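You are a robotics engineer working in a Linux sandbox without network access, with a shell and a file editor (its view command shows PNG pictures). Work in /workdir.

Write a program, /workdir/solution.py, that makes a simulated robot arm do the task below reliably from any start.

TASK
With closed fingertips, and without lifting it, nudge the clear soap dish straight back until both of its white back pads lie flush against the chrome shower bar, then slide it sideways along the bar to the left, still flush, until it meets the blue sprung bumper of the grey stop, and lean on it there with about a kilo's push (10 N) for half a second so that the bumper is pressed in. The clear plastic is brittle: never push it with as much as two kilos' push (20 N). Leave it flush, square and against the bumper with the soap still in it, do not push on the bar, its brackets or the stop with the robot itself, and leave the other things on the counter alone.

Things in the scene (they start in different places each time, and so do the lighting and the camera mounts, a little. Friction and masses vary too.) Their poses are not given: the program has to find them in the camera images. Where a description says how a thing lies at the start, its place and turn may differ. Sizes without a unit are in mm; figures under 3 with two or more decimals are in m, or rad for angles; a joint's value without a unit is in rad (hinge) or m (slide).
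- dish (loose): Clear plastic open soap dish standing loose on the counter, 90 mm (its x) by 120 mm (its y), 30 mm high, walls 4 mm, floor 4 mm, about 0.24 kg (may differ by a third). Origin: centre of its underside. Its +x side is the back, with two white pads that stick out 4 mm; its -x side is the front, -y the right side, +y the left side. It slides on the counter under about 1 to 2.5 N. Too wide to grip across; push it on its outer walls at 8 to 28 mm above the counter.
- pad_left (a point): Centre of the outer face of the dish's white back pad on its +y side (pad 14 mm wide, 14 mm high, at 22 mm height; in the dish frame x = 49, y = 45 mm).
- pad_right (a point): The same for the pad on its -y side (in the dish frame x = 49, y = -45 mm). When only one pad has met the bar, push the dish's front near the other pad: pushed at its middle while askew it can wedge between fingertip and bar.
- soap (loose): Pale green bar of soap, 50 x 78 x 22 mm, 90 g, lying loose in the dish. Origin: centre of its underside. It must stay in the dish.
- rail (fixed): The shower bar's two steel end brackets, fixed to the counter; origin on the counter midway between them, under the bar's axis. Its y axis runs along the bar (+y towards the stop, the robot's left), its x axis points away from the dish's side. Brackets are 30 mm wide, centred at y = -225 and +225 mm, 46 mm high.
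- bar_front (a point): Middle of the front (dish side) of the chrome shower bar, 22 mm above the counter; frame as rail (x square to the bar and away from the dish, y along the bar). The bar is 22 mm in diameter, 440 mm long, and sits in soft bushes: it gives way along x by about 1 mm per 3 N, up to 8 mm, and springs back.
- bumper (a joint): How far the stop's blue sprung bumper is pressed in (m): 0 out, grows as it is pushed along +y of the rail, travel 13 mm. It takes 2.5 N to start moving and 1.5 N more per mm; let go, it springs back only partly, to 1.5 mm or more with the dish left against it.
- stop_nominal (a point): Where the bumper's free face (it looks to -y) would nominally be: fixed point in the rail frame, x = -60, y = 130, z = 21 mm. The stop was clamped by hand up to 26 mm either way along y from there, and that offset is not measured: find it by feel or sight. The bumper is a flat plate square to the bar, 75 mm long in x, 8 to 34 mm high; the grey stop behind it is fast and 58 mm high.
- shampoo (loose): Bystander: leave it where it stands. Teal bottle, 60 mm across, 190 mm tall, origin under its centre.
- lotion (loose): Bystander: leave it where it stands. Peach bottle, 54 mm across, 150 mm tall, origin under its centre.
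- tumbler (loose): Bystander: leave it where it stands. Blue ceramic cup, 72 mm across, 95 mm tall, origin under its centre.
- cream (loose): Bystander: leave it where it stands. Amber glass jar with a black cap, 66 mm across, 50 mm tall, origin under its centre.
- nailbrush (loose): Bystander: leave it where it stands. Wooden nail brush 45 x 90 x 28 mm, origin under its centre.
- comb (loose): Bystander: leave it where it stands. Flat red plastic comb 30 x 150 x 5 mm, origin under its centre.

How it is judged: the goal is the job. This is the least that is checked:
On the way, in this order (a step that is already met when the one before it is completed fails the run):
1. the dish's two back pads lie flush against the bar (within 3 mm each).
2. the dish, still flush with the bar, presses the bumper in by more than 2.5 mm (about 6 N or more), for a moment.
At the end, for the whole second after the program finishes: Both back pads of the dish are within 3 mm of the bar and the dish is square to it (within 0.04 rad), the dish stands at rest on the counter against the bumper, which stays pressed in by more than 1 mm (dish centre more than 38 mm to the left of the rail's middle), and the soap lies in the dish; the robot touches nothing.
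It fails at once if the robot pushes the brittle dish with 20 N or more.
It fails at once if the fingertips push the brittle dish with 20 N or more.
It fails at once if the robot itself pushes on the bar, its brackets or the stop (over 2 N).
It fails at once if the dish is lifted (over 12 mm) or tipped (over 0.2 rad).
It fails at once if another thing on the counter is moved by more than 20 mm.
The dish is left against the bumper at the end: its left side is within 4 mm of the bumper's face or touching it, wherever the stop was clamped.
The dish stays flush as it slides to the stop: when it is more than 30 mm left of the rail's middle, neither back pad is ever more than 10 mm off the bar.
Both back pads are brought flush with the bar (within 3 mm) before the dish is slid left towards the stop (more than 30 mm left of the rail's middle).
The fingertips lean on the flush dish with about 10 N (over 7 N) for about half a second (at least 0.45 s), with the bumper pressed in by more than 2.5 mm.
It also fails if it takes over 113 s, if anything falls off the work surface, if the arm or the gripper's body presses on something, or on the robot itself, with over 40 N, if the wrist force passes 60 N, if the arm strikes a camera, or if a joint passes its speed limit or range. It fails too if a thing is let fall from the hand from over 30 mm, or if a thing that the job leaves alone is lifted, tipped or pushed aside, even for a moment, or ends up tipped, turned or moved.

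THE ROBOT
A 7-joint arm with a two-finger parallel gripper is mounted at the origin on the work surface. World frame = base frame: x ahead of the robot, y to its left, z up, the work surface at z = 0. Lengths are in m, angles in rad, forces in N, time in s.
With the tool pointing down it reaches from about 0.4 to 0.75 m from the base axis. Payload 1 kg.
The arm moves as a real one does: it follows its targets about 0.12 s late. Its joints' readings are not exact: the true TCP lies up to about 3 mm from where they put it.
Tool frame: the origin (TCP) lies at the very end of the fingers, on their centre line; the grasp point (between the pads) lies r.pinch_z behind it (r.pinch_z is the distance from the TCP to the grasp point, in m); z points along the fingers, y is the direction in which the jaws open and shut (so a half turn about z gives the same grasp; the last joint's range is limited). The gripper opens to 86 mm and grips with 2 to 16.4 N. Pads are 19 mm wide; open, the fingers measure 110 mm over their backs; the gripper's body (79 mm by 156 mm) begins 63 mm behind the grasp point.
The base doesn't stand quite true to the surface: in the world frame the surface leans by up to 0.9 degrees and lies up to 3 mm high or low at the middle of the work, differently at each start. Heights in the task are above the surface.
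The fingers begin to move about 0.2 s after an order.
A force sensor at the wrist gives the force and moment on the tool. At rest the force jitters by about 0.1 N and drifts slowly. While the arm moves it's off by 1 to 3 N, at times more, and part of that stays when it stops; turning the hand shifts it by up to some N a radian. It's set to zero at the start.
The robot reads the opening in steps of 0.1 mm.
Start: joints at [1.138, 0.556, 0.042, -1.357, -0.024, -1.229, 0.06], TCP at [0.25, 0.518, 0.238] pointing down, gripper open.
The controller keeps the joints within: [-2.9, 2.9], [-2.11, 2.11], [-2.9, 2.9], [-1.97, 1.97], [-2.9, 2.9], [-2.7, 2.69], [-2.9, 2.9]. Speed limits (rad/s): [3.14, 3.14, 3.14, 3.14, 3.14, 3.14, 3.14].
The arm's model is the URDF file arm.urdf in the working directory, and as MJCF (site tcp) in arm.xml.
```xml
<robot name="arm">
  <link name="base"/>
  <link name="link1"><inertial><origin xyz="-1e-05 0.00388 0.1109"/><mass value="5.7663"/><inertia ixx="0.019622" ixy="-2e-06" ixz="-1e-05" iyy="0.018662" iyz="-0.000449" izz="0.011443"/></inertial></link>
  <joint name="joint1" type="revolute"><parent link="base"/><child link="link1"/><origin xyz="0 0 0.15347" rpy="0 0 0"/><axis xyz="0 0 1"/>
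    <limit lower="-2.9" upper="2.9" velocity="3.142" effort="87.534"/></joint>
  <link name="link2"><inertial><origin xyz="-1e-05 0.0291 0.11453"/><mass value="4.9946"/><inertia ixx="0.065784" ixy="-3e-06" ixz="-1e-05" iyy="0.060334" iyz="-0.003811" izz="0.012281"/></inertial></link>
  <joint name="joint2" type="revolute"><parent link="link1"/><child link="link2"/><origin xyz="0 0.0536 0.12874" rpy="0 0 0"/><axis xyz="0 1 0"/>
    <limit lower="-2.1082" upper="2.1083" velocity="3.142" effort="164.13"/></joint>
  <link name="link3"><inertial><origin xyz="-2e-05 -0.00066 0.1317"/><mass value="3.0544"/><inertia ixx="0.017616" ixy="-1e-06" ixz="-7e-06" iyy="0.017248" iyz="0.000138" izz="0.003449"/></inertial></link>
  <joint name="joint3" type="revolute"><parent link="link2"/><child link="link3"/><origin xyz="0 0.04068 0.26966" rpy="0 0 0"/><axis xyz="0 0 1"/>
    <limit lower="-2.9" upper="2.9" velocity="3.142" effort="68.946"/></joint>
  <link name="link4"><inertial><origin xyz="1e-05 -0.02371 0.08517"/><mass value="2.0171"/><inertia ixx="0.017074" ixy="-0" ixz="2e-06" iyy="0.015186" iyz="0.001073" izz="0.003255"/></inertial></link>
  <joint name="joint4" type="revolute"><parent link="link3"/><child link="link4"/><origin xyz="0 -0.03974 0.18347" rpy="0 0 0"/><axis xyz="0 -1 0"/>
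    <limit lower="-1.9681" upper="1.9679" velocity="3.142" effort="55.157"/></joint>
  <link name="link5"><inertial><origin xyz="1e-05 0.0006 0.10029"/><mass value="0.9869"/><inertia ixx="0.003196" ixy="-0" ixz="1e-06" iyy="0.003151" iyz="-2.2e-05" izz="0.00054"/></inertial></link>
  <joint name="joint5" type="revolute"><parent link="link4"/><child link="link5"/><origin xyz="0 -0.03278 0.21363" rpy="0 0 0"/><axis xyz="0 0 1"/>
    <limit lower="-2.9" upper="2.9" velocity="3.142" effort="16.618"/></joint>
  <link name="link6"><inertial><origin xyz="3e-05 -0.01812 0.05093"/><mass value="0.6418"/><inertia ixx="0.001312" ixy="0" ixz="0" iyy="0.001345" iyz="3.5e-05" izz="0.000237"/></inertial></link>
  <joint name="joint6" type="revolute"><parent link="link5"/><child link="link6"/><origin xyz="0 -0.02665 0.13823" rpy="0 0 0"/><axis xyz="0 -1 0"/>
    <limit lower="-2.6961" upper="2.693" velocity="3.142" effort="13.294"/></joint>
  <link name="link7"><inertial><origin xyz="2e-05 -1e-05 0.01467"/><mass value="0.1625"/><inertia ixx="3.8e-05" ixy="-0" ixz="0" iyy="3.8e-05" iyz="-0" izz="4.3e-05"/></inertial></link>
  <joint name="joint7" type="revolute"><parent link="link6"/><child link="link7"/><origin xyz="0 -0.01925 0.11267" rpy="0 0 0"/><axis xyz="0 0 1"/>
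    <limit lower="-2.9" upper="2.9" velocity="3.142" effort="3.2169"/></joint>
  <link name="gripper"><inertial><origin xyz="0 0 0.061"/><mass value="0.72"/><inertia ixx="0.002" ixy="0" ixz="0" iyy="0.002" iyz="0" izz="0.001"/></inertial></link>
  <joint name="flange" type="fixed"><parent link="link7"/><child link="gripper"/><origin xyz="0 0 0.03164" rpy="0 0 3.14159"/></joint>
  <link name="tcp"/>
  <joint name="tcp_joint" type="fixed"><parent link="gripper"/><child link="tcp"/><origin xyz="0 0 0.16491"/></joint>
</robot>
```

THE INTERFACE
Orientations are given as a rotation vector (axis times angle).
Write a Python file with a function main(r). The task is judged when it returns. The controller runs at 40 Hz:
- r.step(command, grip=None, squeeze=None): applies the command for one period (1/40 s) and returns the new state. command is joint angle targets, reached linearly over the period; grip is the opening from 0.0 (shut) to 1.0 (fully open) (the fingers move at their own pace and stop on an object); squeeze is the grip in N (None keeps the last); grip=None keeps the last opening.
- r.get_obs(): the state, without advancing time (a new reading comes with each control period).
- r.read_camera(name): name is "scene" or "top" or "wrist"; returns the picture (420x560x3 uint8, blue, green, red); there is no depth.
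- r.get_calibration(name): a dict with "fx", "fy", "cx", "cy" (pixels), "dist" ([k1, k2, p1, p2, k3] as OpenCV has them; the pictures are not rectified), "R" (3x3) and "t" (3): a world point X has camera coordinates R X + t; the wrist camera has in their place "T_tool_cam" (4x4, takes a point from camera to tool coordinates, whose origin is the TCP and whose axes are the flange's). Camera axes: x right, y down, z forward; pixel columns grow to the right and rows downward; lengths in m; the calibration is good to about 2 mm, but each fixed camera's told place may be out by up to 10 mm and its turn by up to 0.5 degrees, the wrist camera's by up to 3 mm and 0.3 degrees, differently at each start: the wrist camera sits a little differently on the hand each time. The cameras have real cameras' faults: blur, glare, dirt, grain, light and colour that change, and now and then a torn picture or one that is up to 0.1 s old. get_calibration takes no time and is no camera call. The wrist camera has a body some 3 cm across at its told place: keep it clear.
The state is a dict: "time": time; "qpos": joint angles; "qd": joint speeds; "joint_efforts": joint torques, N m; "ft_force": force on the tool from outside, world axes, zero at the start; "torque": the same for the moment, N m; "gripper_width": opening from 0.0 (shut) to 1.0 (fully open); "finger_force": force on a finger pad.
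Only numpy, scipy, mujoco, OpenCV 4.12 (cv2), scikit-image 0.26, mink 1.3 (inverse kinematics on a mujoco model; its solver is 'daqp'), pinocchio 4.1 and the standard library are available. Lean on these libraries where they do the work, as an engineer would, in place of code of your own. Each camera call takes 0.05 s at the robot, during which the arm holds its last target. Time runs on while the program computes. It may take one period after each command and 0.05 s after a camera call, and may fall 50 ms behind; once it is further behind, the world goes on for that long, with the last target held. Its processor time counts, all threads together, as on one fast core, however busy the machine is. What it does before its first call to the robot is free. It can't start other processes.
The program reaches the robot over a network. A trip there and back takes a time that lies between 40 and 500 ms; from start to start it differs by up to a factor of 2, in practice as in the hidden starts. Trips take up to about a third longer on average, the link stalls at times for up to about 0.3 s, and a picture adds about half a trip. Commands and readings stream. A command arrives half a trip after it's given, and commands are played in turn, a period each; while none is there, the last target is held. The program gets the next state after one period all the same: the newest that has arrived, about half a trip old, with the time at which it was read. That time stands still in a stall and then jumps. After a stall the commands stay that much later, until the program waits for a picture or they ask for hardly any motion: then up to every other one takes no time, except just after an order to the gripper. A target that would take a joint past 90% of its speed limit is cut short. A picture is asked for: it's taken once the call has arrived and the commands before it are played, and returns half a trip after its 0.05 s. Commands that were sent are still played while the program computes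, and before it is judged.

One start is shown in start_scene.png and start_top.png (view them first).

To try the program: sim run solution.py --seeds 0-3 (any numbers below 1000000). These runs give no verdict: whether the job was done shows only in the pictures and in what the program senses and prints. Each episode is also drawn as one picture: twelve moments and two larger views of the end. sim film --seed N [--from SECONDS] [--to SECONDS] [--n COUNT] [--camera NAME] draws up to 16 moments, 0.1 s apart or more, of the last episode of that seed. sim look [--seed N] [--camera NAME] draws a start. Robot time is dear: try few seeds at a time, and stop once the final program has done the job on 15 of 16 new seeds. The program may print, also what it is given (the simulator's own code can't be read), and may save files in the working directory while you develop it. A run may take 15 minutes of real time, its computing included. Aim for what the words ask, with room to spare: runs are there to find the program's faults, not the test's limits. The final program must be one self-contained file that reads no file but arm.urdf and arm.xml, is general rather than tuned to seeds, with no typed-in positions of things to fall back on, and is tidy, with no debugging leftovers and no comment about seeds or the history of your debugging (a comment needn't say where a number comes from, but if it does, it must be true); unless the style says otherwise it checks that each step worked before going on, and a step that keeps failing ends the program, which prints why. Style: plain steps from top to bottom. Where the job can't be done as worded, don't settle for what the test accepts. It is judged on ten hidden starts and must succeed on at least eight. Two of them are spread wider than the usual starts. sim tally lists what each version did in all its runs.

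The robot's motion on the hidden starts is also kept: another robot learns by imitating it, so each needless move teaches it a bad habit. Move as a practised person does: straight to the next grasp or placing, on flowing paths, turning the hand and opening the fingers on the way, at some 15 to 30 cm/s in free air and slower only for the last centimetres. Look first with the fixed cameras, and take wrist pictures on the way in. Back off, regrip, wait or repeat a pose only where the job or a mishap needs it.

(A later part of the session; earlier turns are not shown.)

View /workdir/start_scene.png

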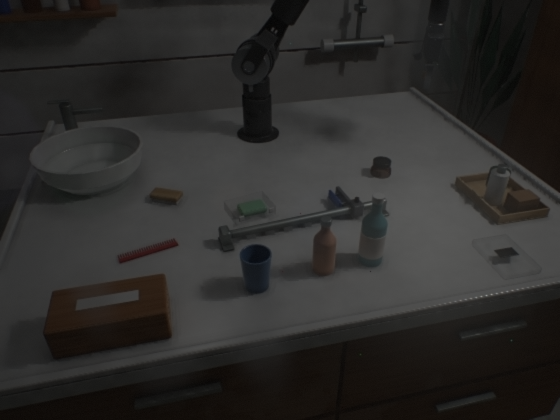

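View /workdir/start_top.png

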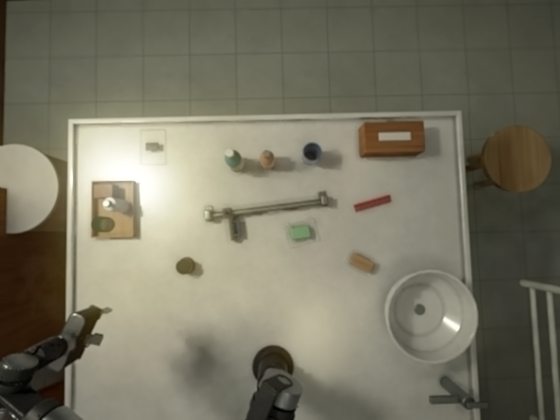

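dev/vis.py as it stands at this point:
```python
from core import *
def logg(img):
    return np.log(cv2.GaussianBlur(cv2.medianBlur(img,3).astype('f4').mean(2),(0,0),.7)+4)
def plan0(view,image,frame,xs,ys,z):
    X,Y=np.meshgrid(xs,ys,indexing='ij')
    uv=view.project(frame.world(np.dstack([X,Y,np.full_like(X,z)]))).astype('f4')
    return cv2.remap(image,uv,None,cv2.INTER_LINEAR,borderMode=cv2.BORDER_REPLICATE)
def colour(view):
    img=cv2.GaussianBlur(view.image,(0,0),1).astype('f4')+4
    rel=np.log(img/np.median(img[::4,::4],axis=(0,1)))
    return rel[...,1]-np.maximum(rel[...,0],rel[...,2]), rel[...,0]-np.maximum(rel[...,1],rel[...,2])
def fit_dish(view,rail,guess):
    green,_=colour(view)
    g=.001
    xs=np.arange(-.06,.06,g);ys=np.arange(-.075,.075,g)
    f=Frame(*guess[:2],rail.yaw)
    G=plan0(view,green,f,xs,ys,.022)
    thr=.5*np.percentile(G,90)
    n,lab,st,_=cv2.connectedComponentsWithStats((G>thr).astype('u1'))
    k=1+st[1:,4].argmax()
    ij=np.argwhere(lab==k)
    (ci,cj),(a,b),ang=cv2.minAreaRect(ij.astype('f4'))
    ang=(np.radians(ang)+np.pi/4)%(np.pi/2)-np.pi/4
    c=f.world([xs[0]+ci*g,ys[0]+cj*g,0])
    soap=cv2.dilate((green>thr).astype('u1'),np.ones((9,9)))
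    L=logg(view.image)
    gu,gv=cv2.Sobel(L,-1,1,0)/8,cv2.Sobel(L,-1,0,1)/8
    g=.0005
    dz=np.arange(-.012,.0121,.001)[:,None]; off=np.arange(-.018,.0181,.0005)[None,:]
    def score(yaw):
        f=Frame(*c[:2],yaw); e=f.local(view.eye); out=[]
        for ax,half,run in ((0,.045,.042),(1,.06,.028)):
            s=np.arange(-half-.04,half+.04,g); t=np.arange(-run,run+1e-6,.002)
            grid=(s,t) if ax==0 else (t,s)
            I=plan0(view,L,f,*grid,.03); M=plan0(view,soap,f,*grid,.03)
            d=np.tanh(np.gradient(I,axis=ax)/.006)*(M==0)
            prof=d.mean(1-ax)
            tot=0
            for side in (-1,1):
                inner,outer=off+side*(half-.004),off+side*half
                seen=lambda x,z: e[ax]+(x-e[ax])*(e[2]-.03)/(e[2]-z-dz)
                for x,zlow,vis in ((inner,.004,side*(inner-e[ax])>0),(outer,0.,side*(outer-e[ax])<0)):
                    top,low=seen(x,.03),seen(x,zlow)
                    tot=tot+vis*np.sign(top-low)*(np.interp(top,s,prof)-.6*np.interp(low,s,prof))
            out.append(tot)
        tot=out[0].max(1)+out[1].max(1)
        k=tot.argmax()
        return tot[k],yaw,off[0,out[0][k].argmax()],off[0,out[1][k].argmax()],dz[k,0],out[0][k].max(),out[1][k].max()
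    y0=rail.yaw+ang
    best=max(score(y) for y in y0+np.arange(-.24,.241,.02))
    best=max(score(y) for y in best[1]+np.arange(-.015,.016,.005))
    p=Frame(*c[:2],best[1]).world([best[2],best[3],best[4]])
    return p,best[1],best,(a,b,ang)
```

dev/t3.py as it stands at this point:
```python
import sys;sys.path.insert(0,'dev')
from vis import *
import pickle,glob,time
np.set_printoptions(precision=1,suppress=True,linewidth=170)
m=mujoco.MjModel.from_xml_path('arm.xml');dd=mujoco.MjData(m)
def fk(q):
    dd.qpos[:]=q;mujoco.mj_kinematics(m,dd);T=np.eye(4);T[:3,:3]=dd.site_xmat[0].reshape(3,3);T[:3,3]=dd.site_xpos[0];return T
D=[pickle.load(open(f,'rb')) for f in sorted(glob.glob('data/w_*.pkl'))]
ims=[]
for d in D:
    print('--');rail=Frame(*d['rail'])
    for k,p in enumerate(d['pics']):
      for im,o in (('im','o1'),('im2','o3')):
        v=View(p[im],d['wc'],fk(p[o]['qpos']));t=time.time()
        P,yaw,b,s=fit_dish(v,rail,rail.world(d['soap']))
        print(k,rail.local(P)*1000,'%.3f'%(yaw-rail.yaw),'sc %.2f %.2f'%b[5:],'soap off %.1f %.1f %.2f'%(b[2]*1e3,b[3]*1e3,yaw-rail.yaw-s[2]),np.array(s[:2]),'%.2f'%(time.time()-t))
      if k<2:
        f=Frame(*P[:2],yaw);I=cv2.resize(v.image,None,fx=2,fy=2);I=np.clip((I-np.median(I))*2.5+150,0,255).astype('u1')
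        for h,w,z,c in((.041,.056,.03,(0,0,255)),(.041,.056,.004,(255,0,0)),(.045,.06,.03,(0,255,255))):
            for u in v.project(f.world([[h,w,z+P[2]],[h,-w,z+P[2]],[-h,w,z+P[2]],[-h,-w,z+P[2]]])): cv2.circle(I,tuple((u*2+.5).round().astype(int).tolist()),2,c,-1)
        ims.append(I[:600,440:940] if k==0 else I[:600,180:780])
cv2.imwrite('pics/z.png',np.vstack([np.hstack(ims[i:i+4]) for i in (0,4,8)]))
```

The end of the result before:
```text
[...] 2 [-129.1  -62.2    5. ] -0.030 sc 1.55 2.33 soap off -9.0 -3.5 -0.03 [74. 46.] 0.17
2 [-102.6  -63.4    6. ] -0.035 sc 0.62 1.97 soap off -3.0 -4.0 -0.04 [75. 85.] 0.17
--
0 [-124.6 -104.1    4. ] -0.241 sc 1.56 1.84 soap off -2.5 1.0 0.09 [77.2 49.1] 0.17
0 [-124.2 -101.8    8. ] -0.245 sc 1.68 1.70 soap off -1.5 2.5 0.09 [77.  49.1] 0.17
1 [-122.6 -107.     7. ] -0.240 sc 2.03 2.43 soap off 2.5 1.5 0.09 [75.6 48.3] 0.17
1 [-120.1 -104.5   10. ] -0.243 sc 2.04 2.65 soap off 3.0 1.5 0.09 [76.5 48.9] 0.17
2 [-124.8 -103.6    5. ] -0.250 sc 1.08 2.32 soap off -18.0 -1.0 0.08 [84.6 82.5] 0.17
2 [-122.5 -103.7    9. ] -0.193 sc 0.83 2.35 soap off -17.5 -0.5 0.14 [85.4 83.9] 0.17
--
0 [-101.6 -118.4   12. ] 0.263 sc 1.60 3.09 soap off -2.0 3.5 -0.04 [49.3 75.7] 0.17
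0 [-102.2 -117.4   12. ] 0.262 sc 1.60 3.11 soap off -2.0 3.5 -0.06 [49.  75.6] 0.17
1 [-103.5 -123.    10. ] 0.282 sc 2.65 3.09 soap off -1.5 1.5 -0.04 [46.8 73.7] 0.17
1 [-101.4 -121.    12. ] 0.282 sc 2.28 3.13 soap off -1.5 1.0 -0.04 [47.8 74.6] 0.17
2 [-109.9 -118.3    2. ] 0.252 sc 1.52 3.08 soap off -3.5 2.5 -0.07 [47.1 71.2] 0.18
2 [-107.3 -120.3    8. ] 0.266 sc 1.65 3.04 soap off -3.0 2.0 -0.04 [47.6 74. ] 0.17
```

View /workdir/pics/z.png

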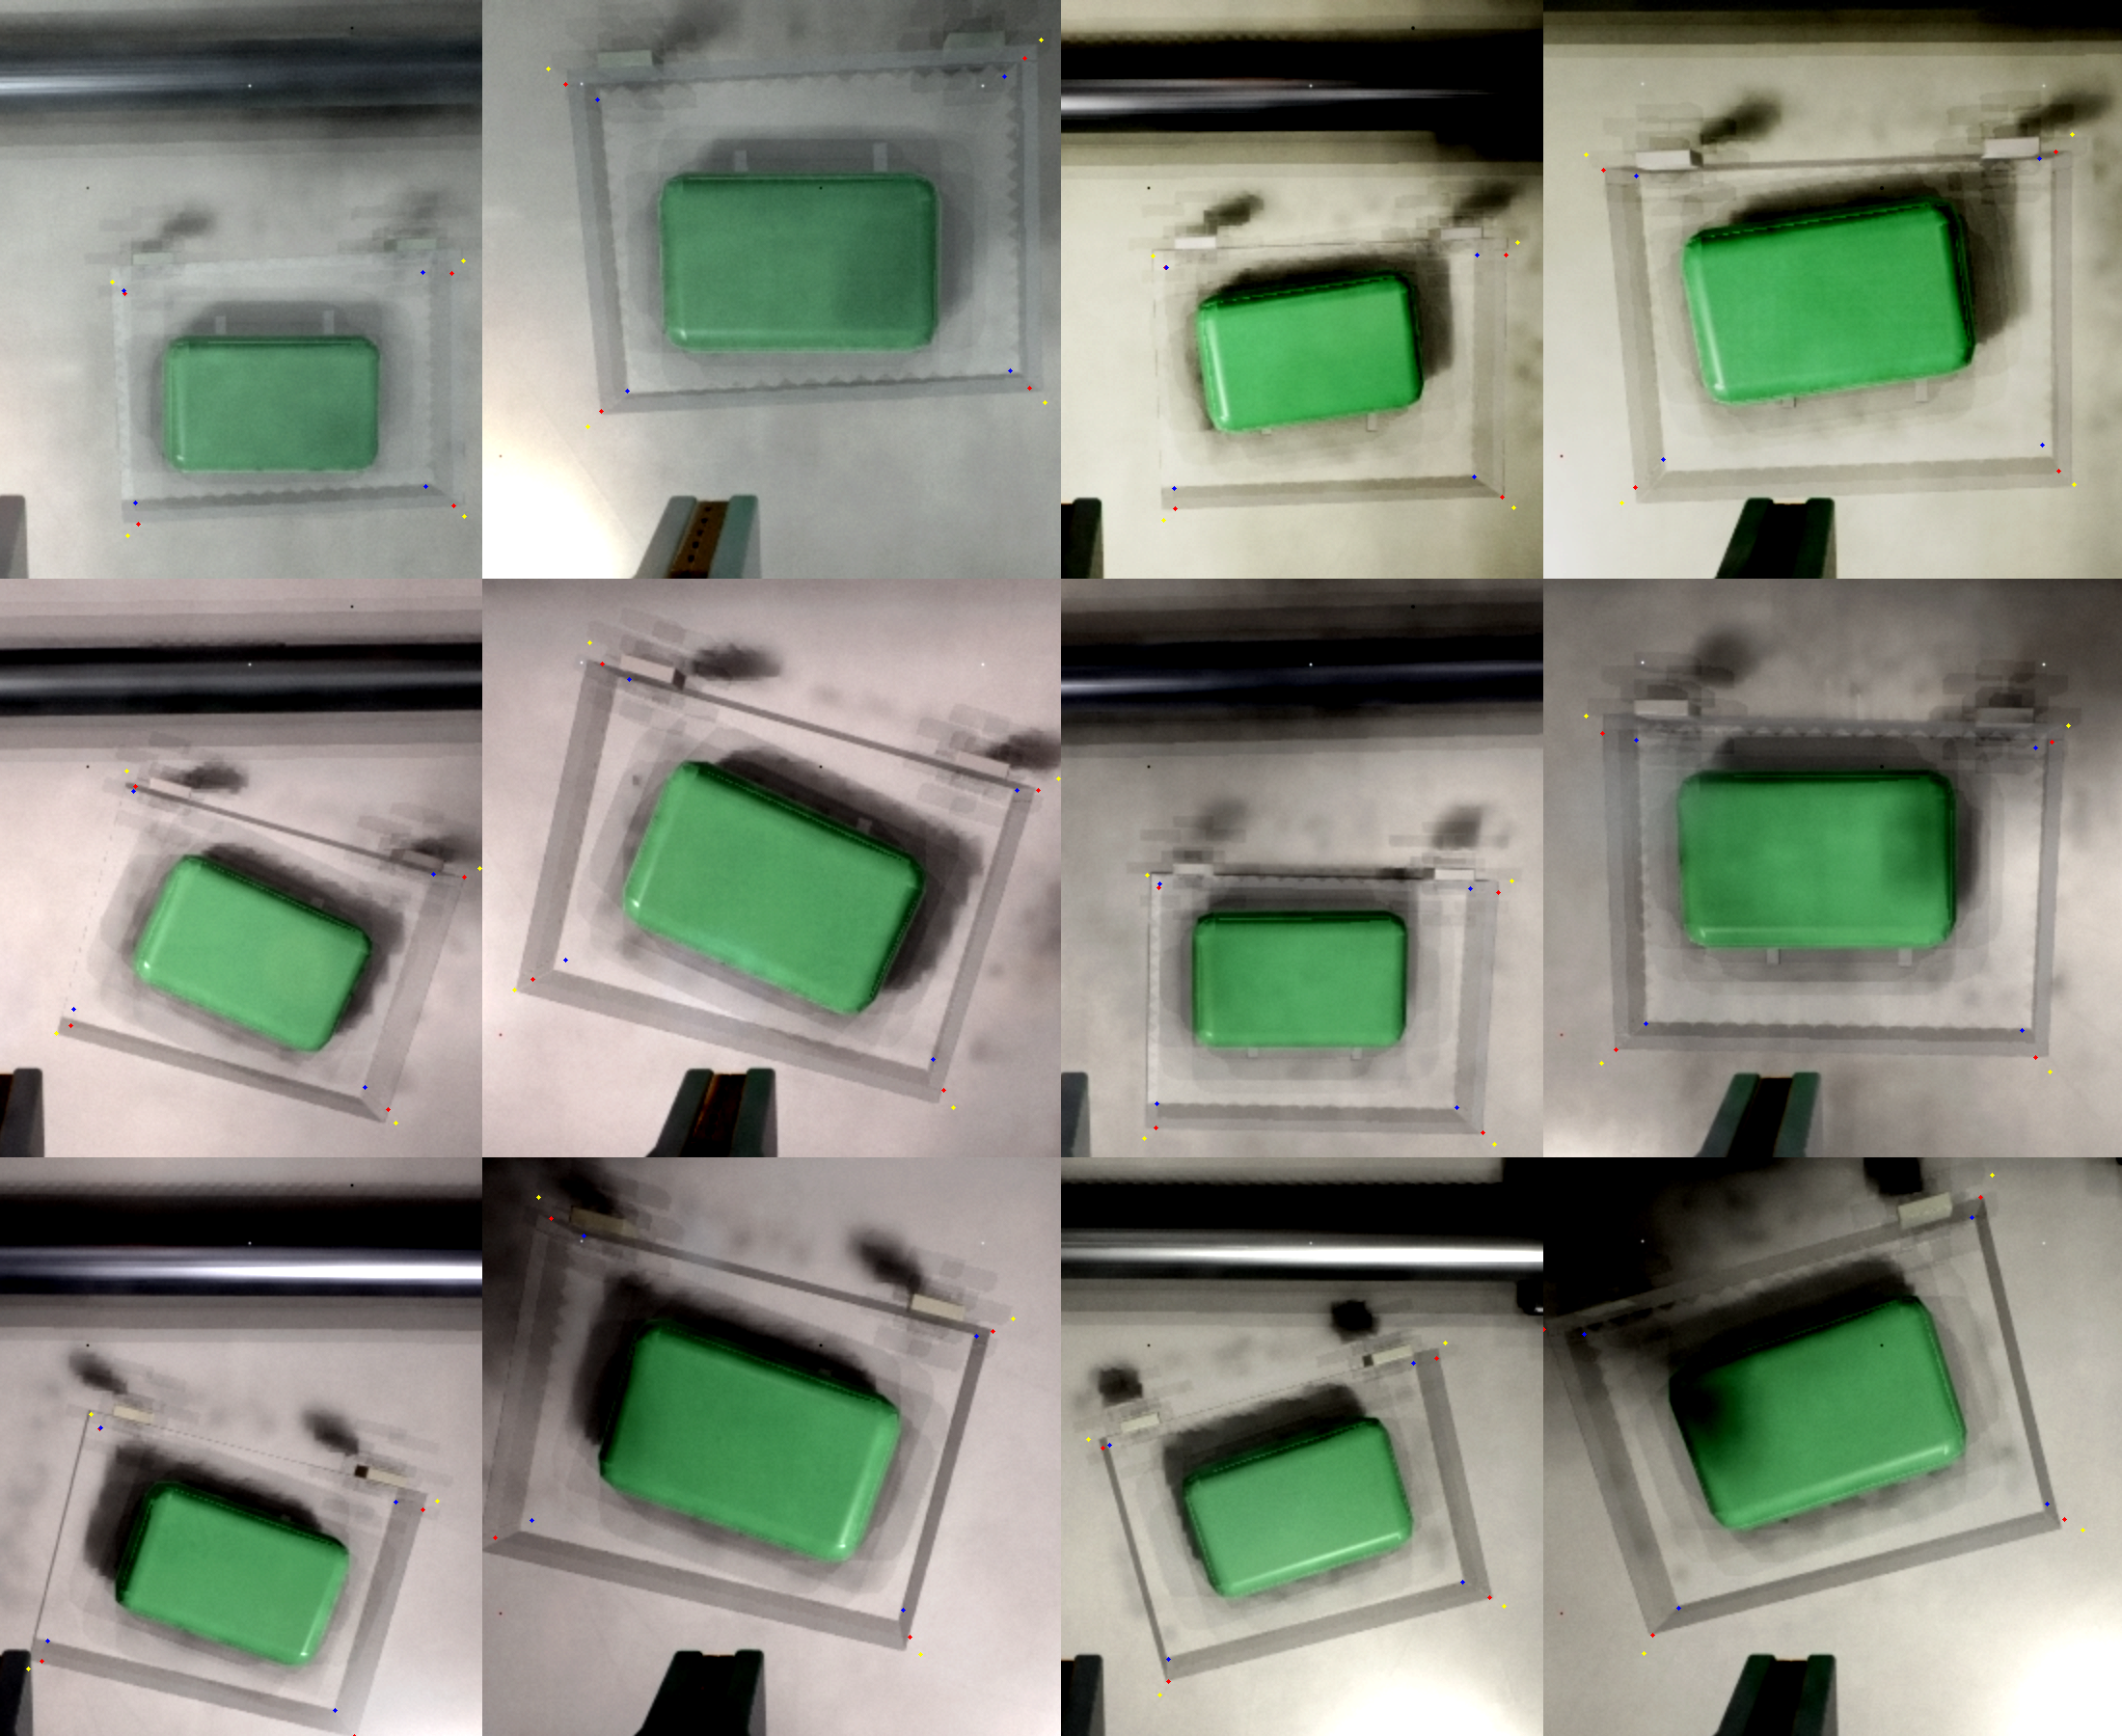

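```bash
cd /workdir; python3 - <<'E'
s=open('dev/vis.py').read()
a=s.index("                inner,outer=");b=s.index("            out.append(tot)")
s=s[:a]+"""                x=off+side*half
                seen=lambda x,z: e[ax]+(x-e[ax])*(e[2]-.03)/(e[2]-z-dz)
                top,low=seen(x,.03),seen(x,0.)
                tot=tot+np.sign(top-low)*(np.interp(top,s,prof)-np.interp(low,s,prof))
"""+s[b:]
s+='''
def fit_bar(view,rail,dz,y0,y1):
    L=logg(view.image); g=.0005
    xs=np.arange(-.04,.04,g); ys=np.arange(y0,y1,.002); ym=(y0+y1)/2
    c=rail.world([0,ym,0])
    def prof(yaw):
        I=plan0(view,L,Frame(*c[:2],yaw),xs,ys-ym,.022+dz)
        return np.tanh(np.gradient(I,axis=0)/.04).mean(1)
    yaw=max(rail.yaw+np.arange(-.06,.061,.003),key=lambda a:(prof(a)**2).sum())
    f=Frame(*c[:2],yaw); e=f.local(view.eye); p=prof(yaw)
    off=np.arange(-.022,.022,g); half=.011*np.hypot(1,(e[0]-off)/(e[2]-.022-dz))
    sc=np.interp(off+half,xs,p)-np.interp(off-half,xs,p)
    return Frame(*f.world([off[sc.argmax()],-ym,0])[:2],yaw),sc.max(),p
def fit_bumper(view,rail,dz):
    _,blue=colour(view); g=.0005
    xs=np.arange(-.085,-.035,.002); ys=np.arange(.08,.2,g)
    p=np.median(plan0(view,blue,rail,xs,ys,.008+dz),axis=0)
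    k=np.argmax(p>.5*p.max())
    return ys[k],p.max(),p
'''
open('dev/vis.py','w').write(s)
s=open('dev/t3.py').read()
s=s.replace("((.041,.056,.03,(0,0,255)),(.041,.056,.004,(255,0,0)),(.045,.06,.03,(0,255,255)))","((.045,.06,.03,(0,0,255)),(.045,.06,.0,(255,0,0)))")
s=s.replace("      if k<2:","""        if k==0:
            r2,sc,pr=fit_bar(v,rail,P[2],-.17,.08);b,bs,pb=fit_bumper(v,r2,P[2]);print('      bar',rail.local(r2.origin)*1000,'%.3f sc %.2f'%(r2.yaw-rail.yaw,sc),'bumper %.1f %.2f'%(b*1e3,bs))
      if k==0:
        I=cv2.resize(v.image,None,fx=2,fy=2);I=np.clip(I*(170/np.median(I)),0,255).astype('u1')
        for u in v.project(r2.world([[x,y,.022+P[2]] for x in(-.011,.011) for y in np.arange(-.2,.15,.02)]+[[x,b,z+P[2]] for x in (-.0975,-.06,-.0225) for z in (.008,.034)])): cv2.circle(I,tuple((u*2+.5).round().astype(int).tolist()),2,(0,0,255),-1)
        bars.append(I[:460,:900])
      if k<2:""").replace("ims=[]","ims=[];bars=[]")+"cv2.imwrite('pics/b.png',np.vstack([np.hstack(bars[i:i+2]) for i in (0,2,4)]))\n"
open('dev/t3.py','w').write(s)
E
python3 dev/t3.py
```

View /workdir/pics/b.png

View /workdir/pics/z.png

```text
--
0 [-109.8  -62.2    5. ] 0.035 sc 2.01 1.13 soap off 8.0 -4.5 0.03 [76. 48.] 0.15
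      bar [-21.3  -0.6   0. ] 0.030 sc 0.80 bumper 120.0 0.52
0 [-117.3  -40.4  -12. ] 0.050 sc 2.10 1.01 soap off 2.0 16.0 0.05 [77. 49.] 0.10
      bar [9.1 0.3 0. ] 0.030 sc 0.87 bumper 130.0 0.54
1 [-115.4  -61.8   -9. ] 0.040 sc 3.22 3.02 soap off 5.5 -2.5 0.04 [75. 48.] 0.12
1 [-113.4  -58.7   -6. ] 0.050 sc 3.42 3.01 soap off 5.5 -2.0 0.05 [76. 48.] 0.13
2 [-113.5  -58.4   -6. ] 0.040 sc 1.52 2.72 soap off -10.0 -1.0 0.04 [74. 81.] 0.17
2 [-112.5  -58.    -4. ] 0.050 sc 1.49 2.24 soap off -9.5 -0.5 0.05 [76. 80.] 0.18
--
0 [-106.1  -85.6    3. ] 0.032 sc 2.41 1.20 soap off -7.0 -5.0 -0.11 [49.6 76.9] 0.18
      bar [0.3 0.  0. ] 0.015 sc 0.95 bumper 141.0 0.51
0 [-106.7  -85.7    4. ] 0.037 sc 2.19 1.40 soap off -7.0 -5.0 -0.10 [49.8 77.2] 0.16
      bar [-0.7 -0.   0. ] 0.015 sc 0.96 bumper 140.5 0.51
1 [-108.4  -89.     0. ] 0.042 sc 3.21 3.73 soap off -8.0 -4.5 -0.10 [48.5 75.7] 0.15
1 [-106.6  -85.5    4. ] 0.045 sc 3.45 3.81 soap off -7.0 -4.5 -0.10 [49.3 76.9] 0.15
2 [-108.7  -83.4   -4. ] 0.037 sc 2.00 2.96 soap off -7.5 -2.5 -0.11 [47.8 75.8] 0.14
2 [-107.5  -82.8    0. ] 0.037 sc 1.98 2.94 soap off -8.0 -2.5 -0.11 [49.1 76.9] 0.14
--
0 [-106.9  -53.5    2. ] -0.276 sc 4.00 1.83 soap off 1.0 -0.5 0.14 [77.1 48.9] 0.17
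      bar [-13.5  -0.2   0. ] 0.012 sc 1.91 bumper 143.5 0.34
0 [-107.5  -51.8    4. ] -0.270 sc 3.99 1.93 soap off 1.0 0.0 0.14 [77.  48.5] 0.10
      bar [-14.7  -0.2   0. ] 0.015 sc 1.91 bumper 144.0 0.35
1 [-109.3  -54.7   -1. ] -0.268 sc 3.82 3.98 soap off 0.5 0.0 0.15 [74.8 48.1] 0.12
1 [-107.6  -51.8    3. ] -0.263 sc 3.93 3.99 soap off 1.0 0.0 0.15 [76.4 48.8] 0.14
2 [-109.3  -51.9    0. ] -0.262 sc 2.30 3.30 soap off 1.0 0.5 0.15 [74.6 47.2] 0.12
2 [-106.9  -51.7    4. ] -0.268 sc 2.13 3.14 soap off -16.0 -3.0 0.15 [87.8 82.2] 0.13
--
0 [-124.6  -64.4    2. ] -0.015 sc 3.52 2.89 soap off -7.5 -5.5 -0.02 [76. 48.] 0.11
      bar [0.3 0.  0. ] 0.027 sc 0.86 bumper 139.5 0.52
0 [-125.1  -64.3    2. ] -0.020 sc 3.40 3.05 soap off -7.5 -5.5 -0.02 [76. 49.] 0.15
      bar [-13.1  -0.3   0. ] 0.024 sc 0.95 bumper 140.0 0.51
1 [-128.1  -66.4   -3. ] -0.015 sc 2.90 3.88 soap off -8.0 -4.5 -0.02 [74. 48.] 0.11
1 [-125.6  -64.4    2. ] -0.015 sc 2.75 3.92 soap off -7.5 -5.0 -0.02 [75. 48.] 0.12
2 [-124.2  -67.9    9. ] -0.025 sc 1.98 3.09 soap off -4.0 -9.0 -0.03 [74. 46.] 0.14
2 [-99.6 -62.   -5. ] -0.035 sc 0.55 2.65 soap off 0.0 -2.5 -0.04 [75. 85.] 0.13
--
0 [-121.6 -102.3    3. ] -0.251 sc 2.28 3.11 soap off 0.0 3.5 0.08 [77.2 49.1] 0.12
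      bar [-2.1  0.   0. ] -0.009 sc 1.08 bumper 110.5 0.02
0 [-122.5 -101.2    2. ] -0.245 sc 2.04 3.64 soap off 0.0 3.5 0.09 [77.  49.1] 0.13
      bar [-14.2   0.1   0. ] -0.006 sc 1.21 bumper 112.0 0.02
1 [-124.3 -103.5    0. ] -0.240 sc 4.00 3.28 soap off 0.0 4.5 0.09 [75.6 48.3] 0.13
1 [-122.2 -100.4    2. ] -0.233 sc 4.00 3.21 soap off 0.0 5.0 0.10 [76.5 48.9] 0.11
2 [-124.3 -101.4   -8. ] -0.240 sc 1.96 2.80 soap off -18.0 1.5 0.09 [84.6 82.5] 0.11
2 [-122.4 -101.     0. ] -0.233 sc 1.80 2.47 soap off -18.0 1.5 0.10 [85.4 83.9] 0.11
--
0 [-102.4 -121.2   -5. ] 0.268 sc 2.01 4.00 soap off -3.5 1.0 -0.04 [49.3 75.7] 0.11
      bar [ 3.5 -0.   0. ] -0.012 sc 1.35 bumper 115.0 0.53
0 [-103.  -120.2   -5. ] 0.262 sc 2.01 4.00 soap off -3.5 1.0 -0.06 [49.  75.6] 0.14
      bar [ 2.9 -0.   0. ] -0.009 sc 1.37 bumper 116.5 0.53
1 [-104.4 -121.1   -6. ] 0.242 sc 3.33 3.98 soap off -2.0 3.5 -0.08 [46.8 73.7] 0.12
1 [-102.4 -119.2   -3. ] 0.282 sc 3.19 3.97 soap off -2.0 3.0 -0.04 [47.8 74.6] 0.13
2 [-111.8 -117.3  -11. ] 0.272 sc 1.70 3.96 soap off -5.0 4.0 -0.05 [47.1 71.2] 0.10
2 [-108.2 -118.9   -5. ] 0.261 sc 1.89 3.88 soap off -3.5 3.5 -0.05 [47.6 74. ] 0.12
```

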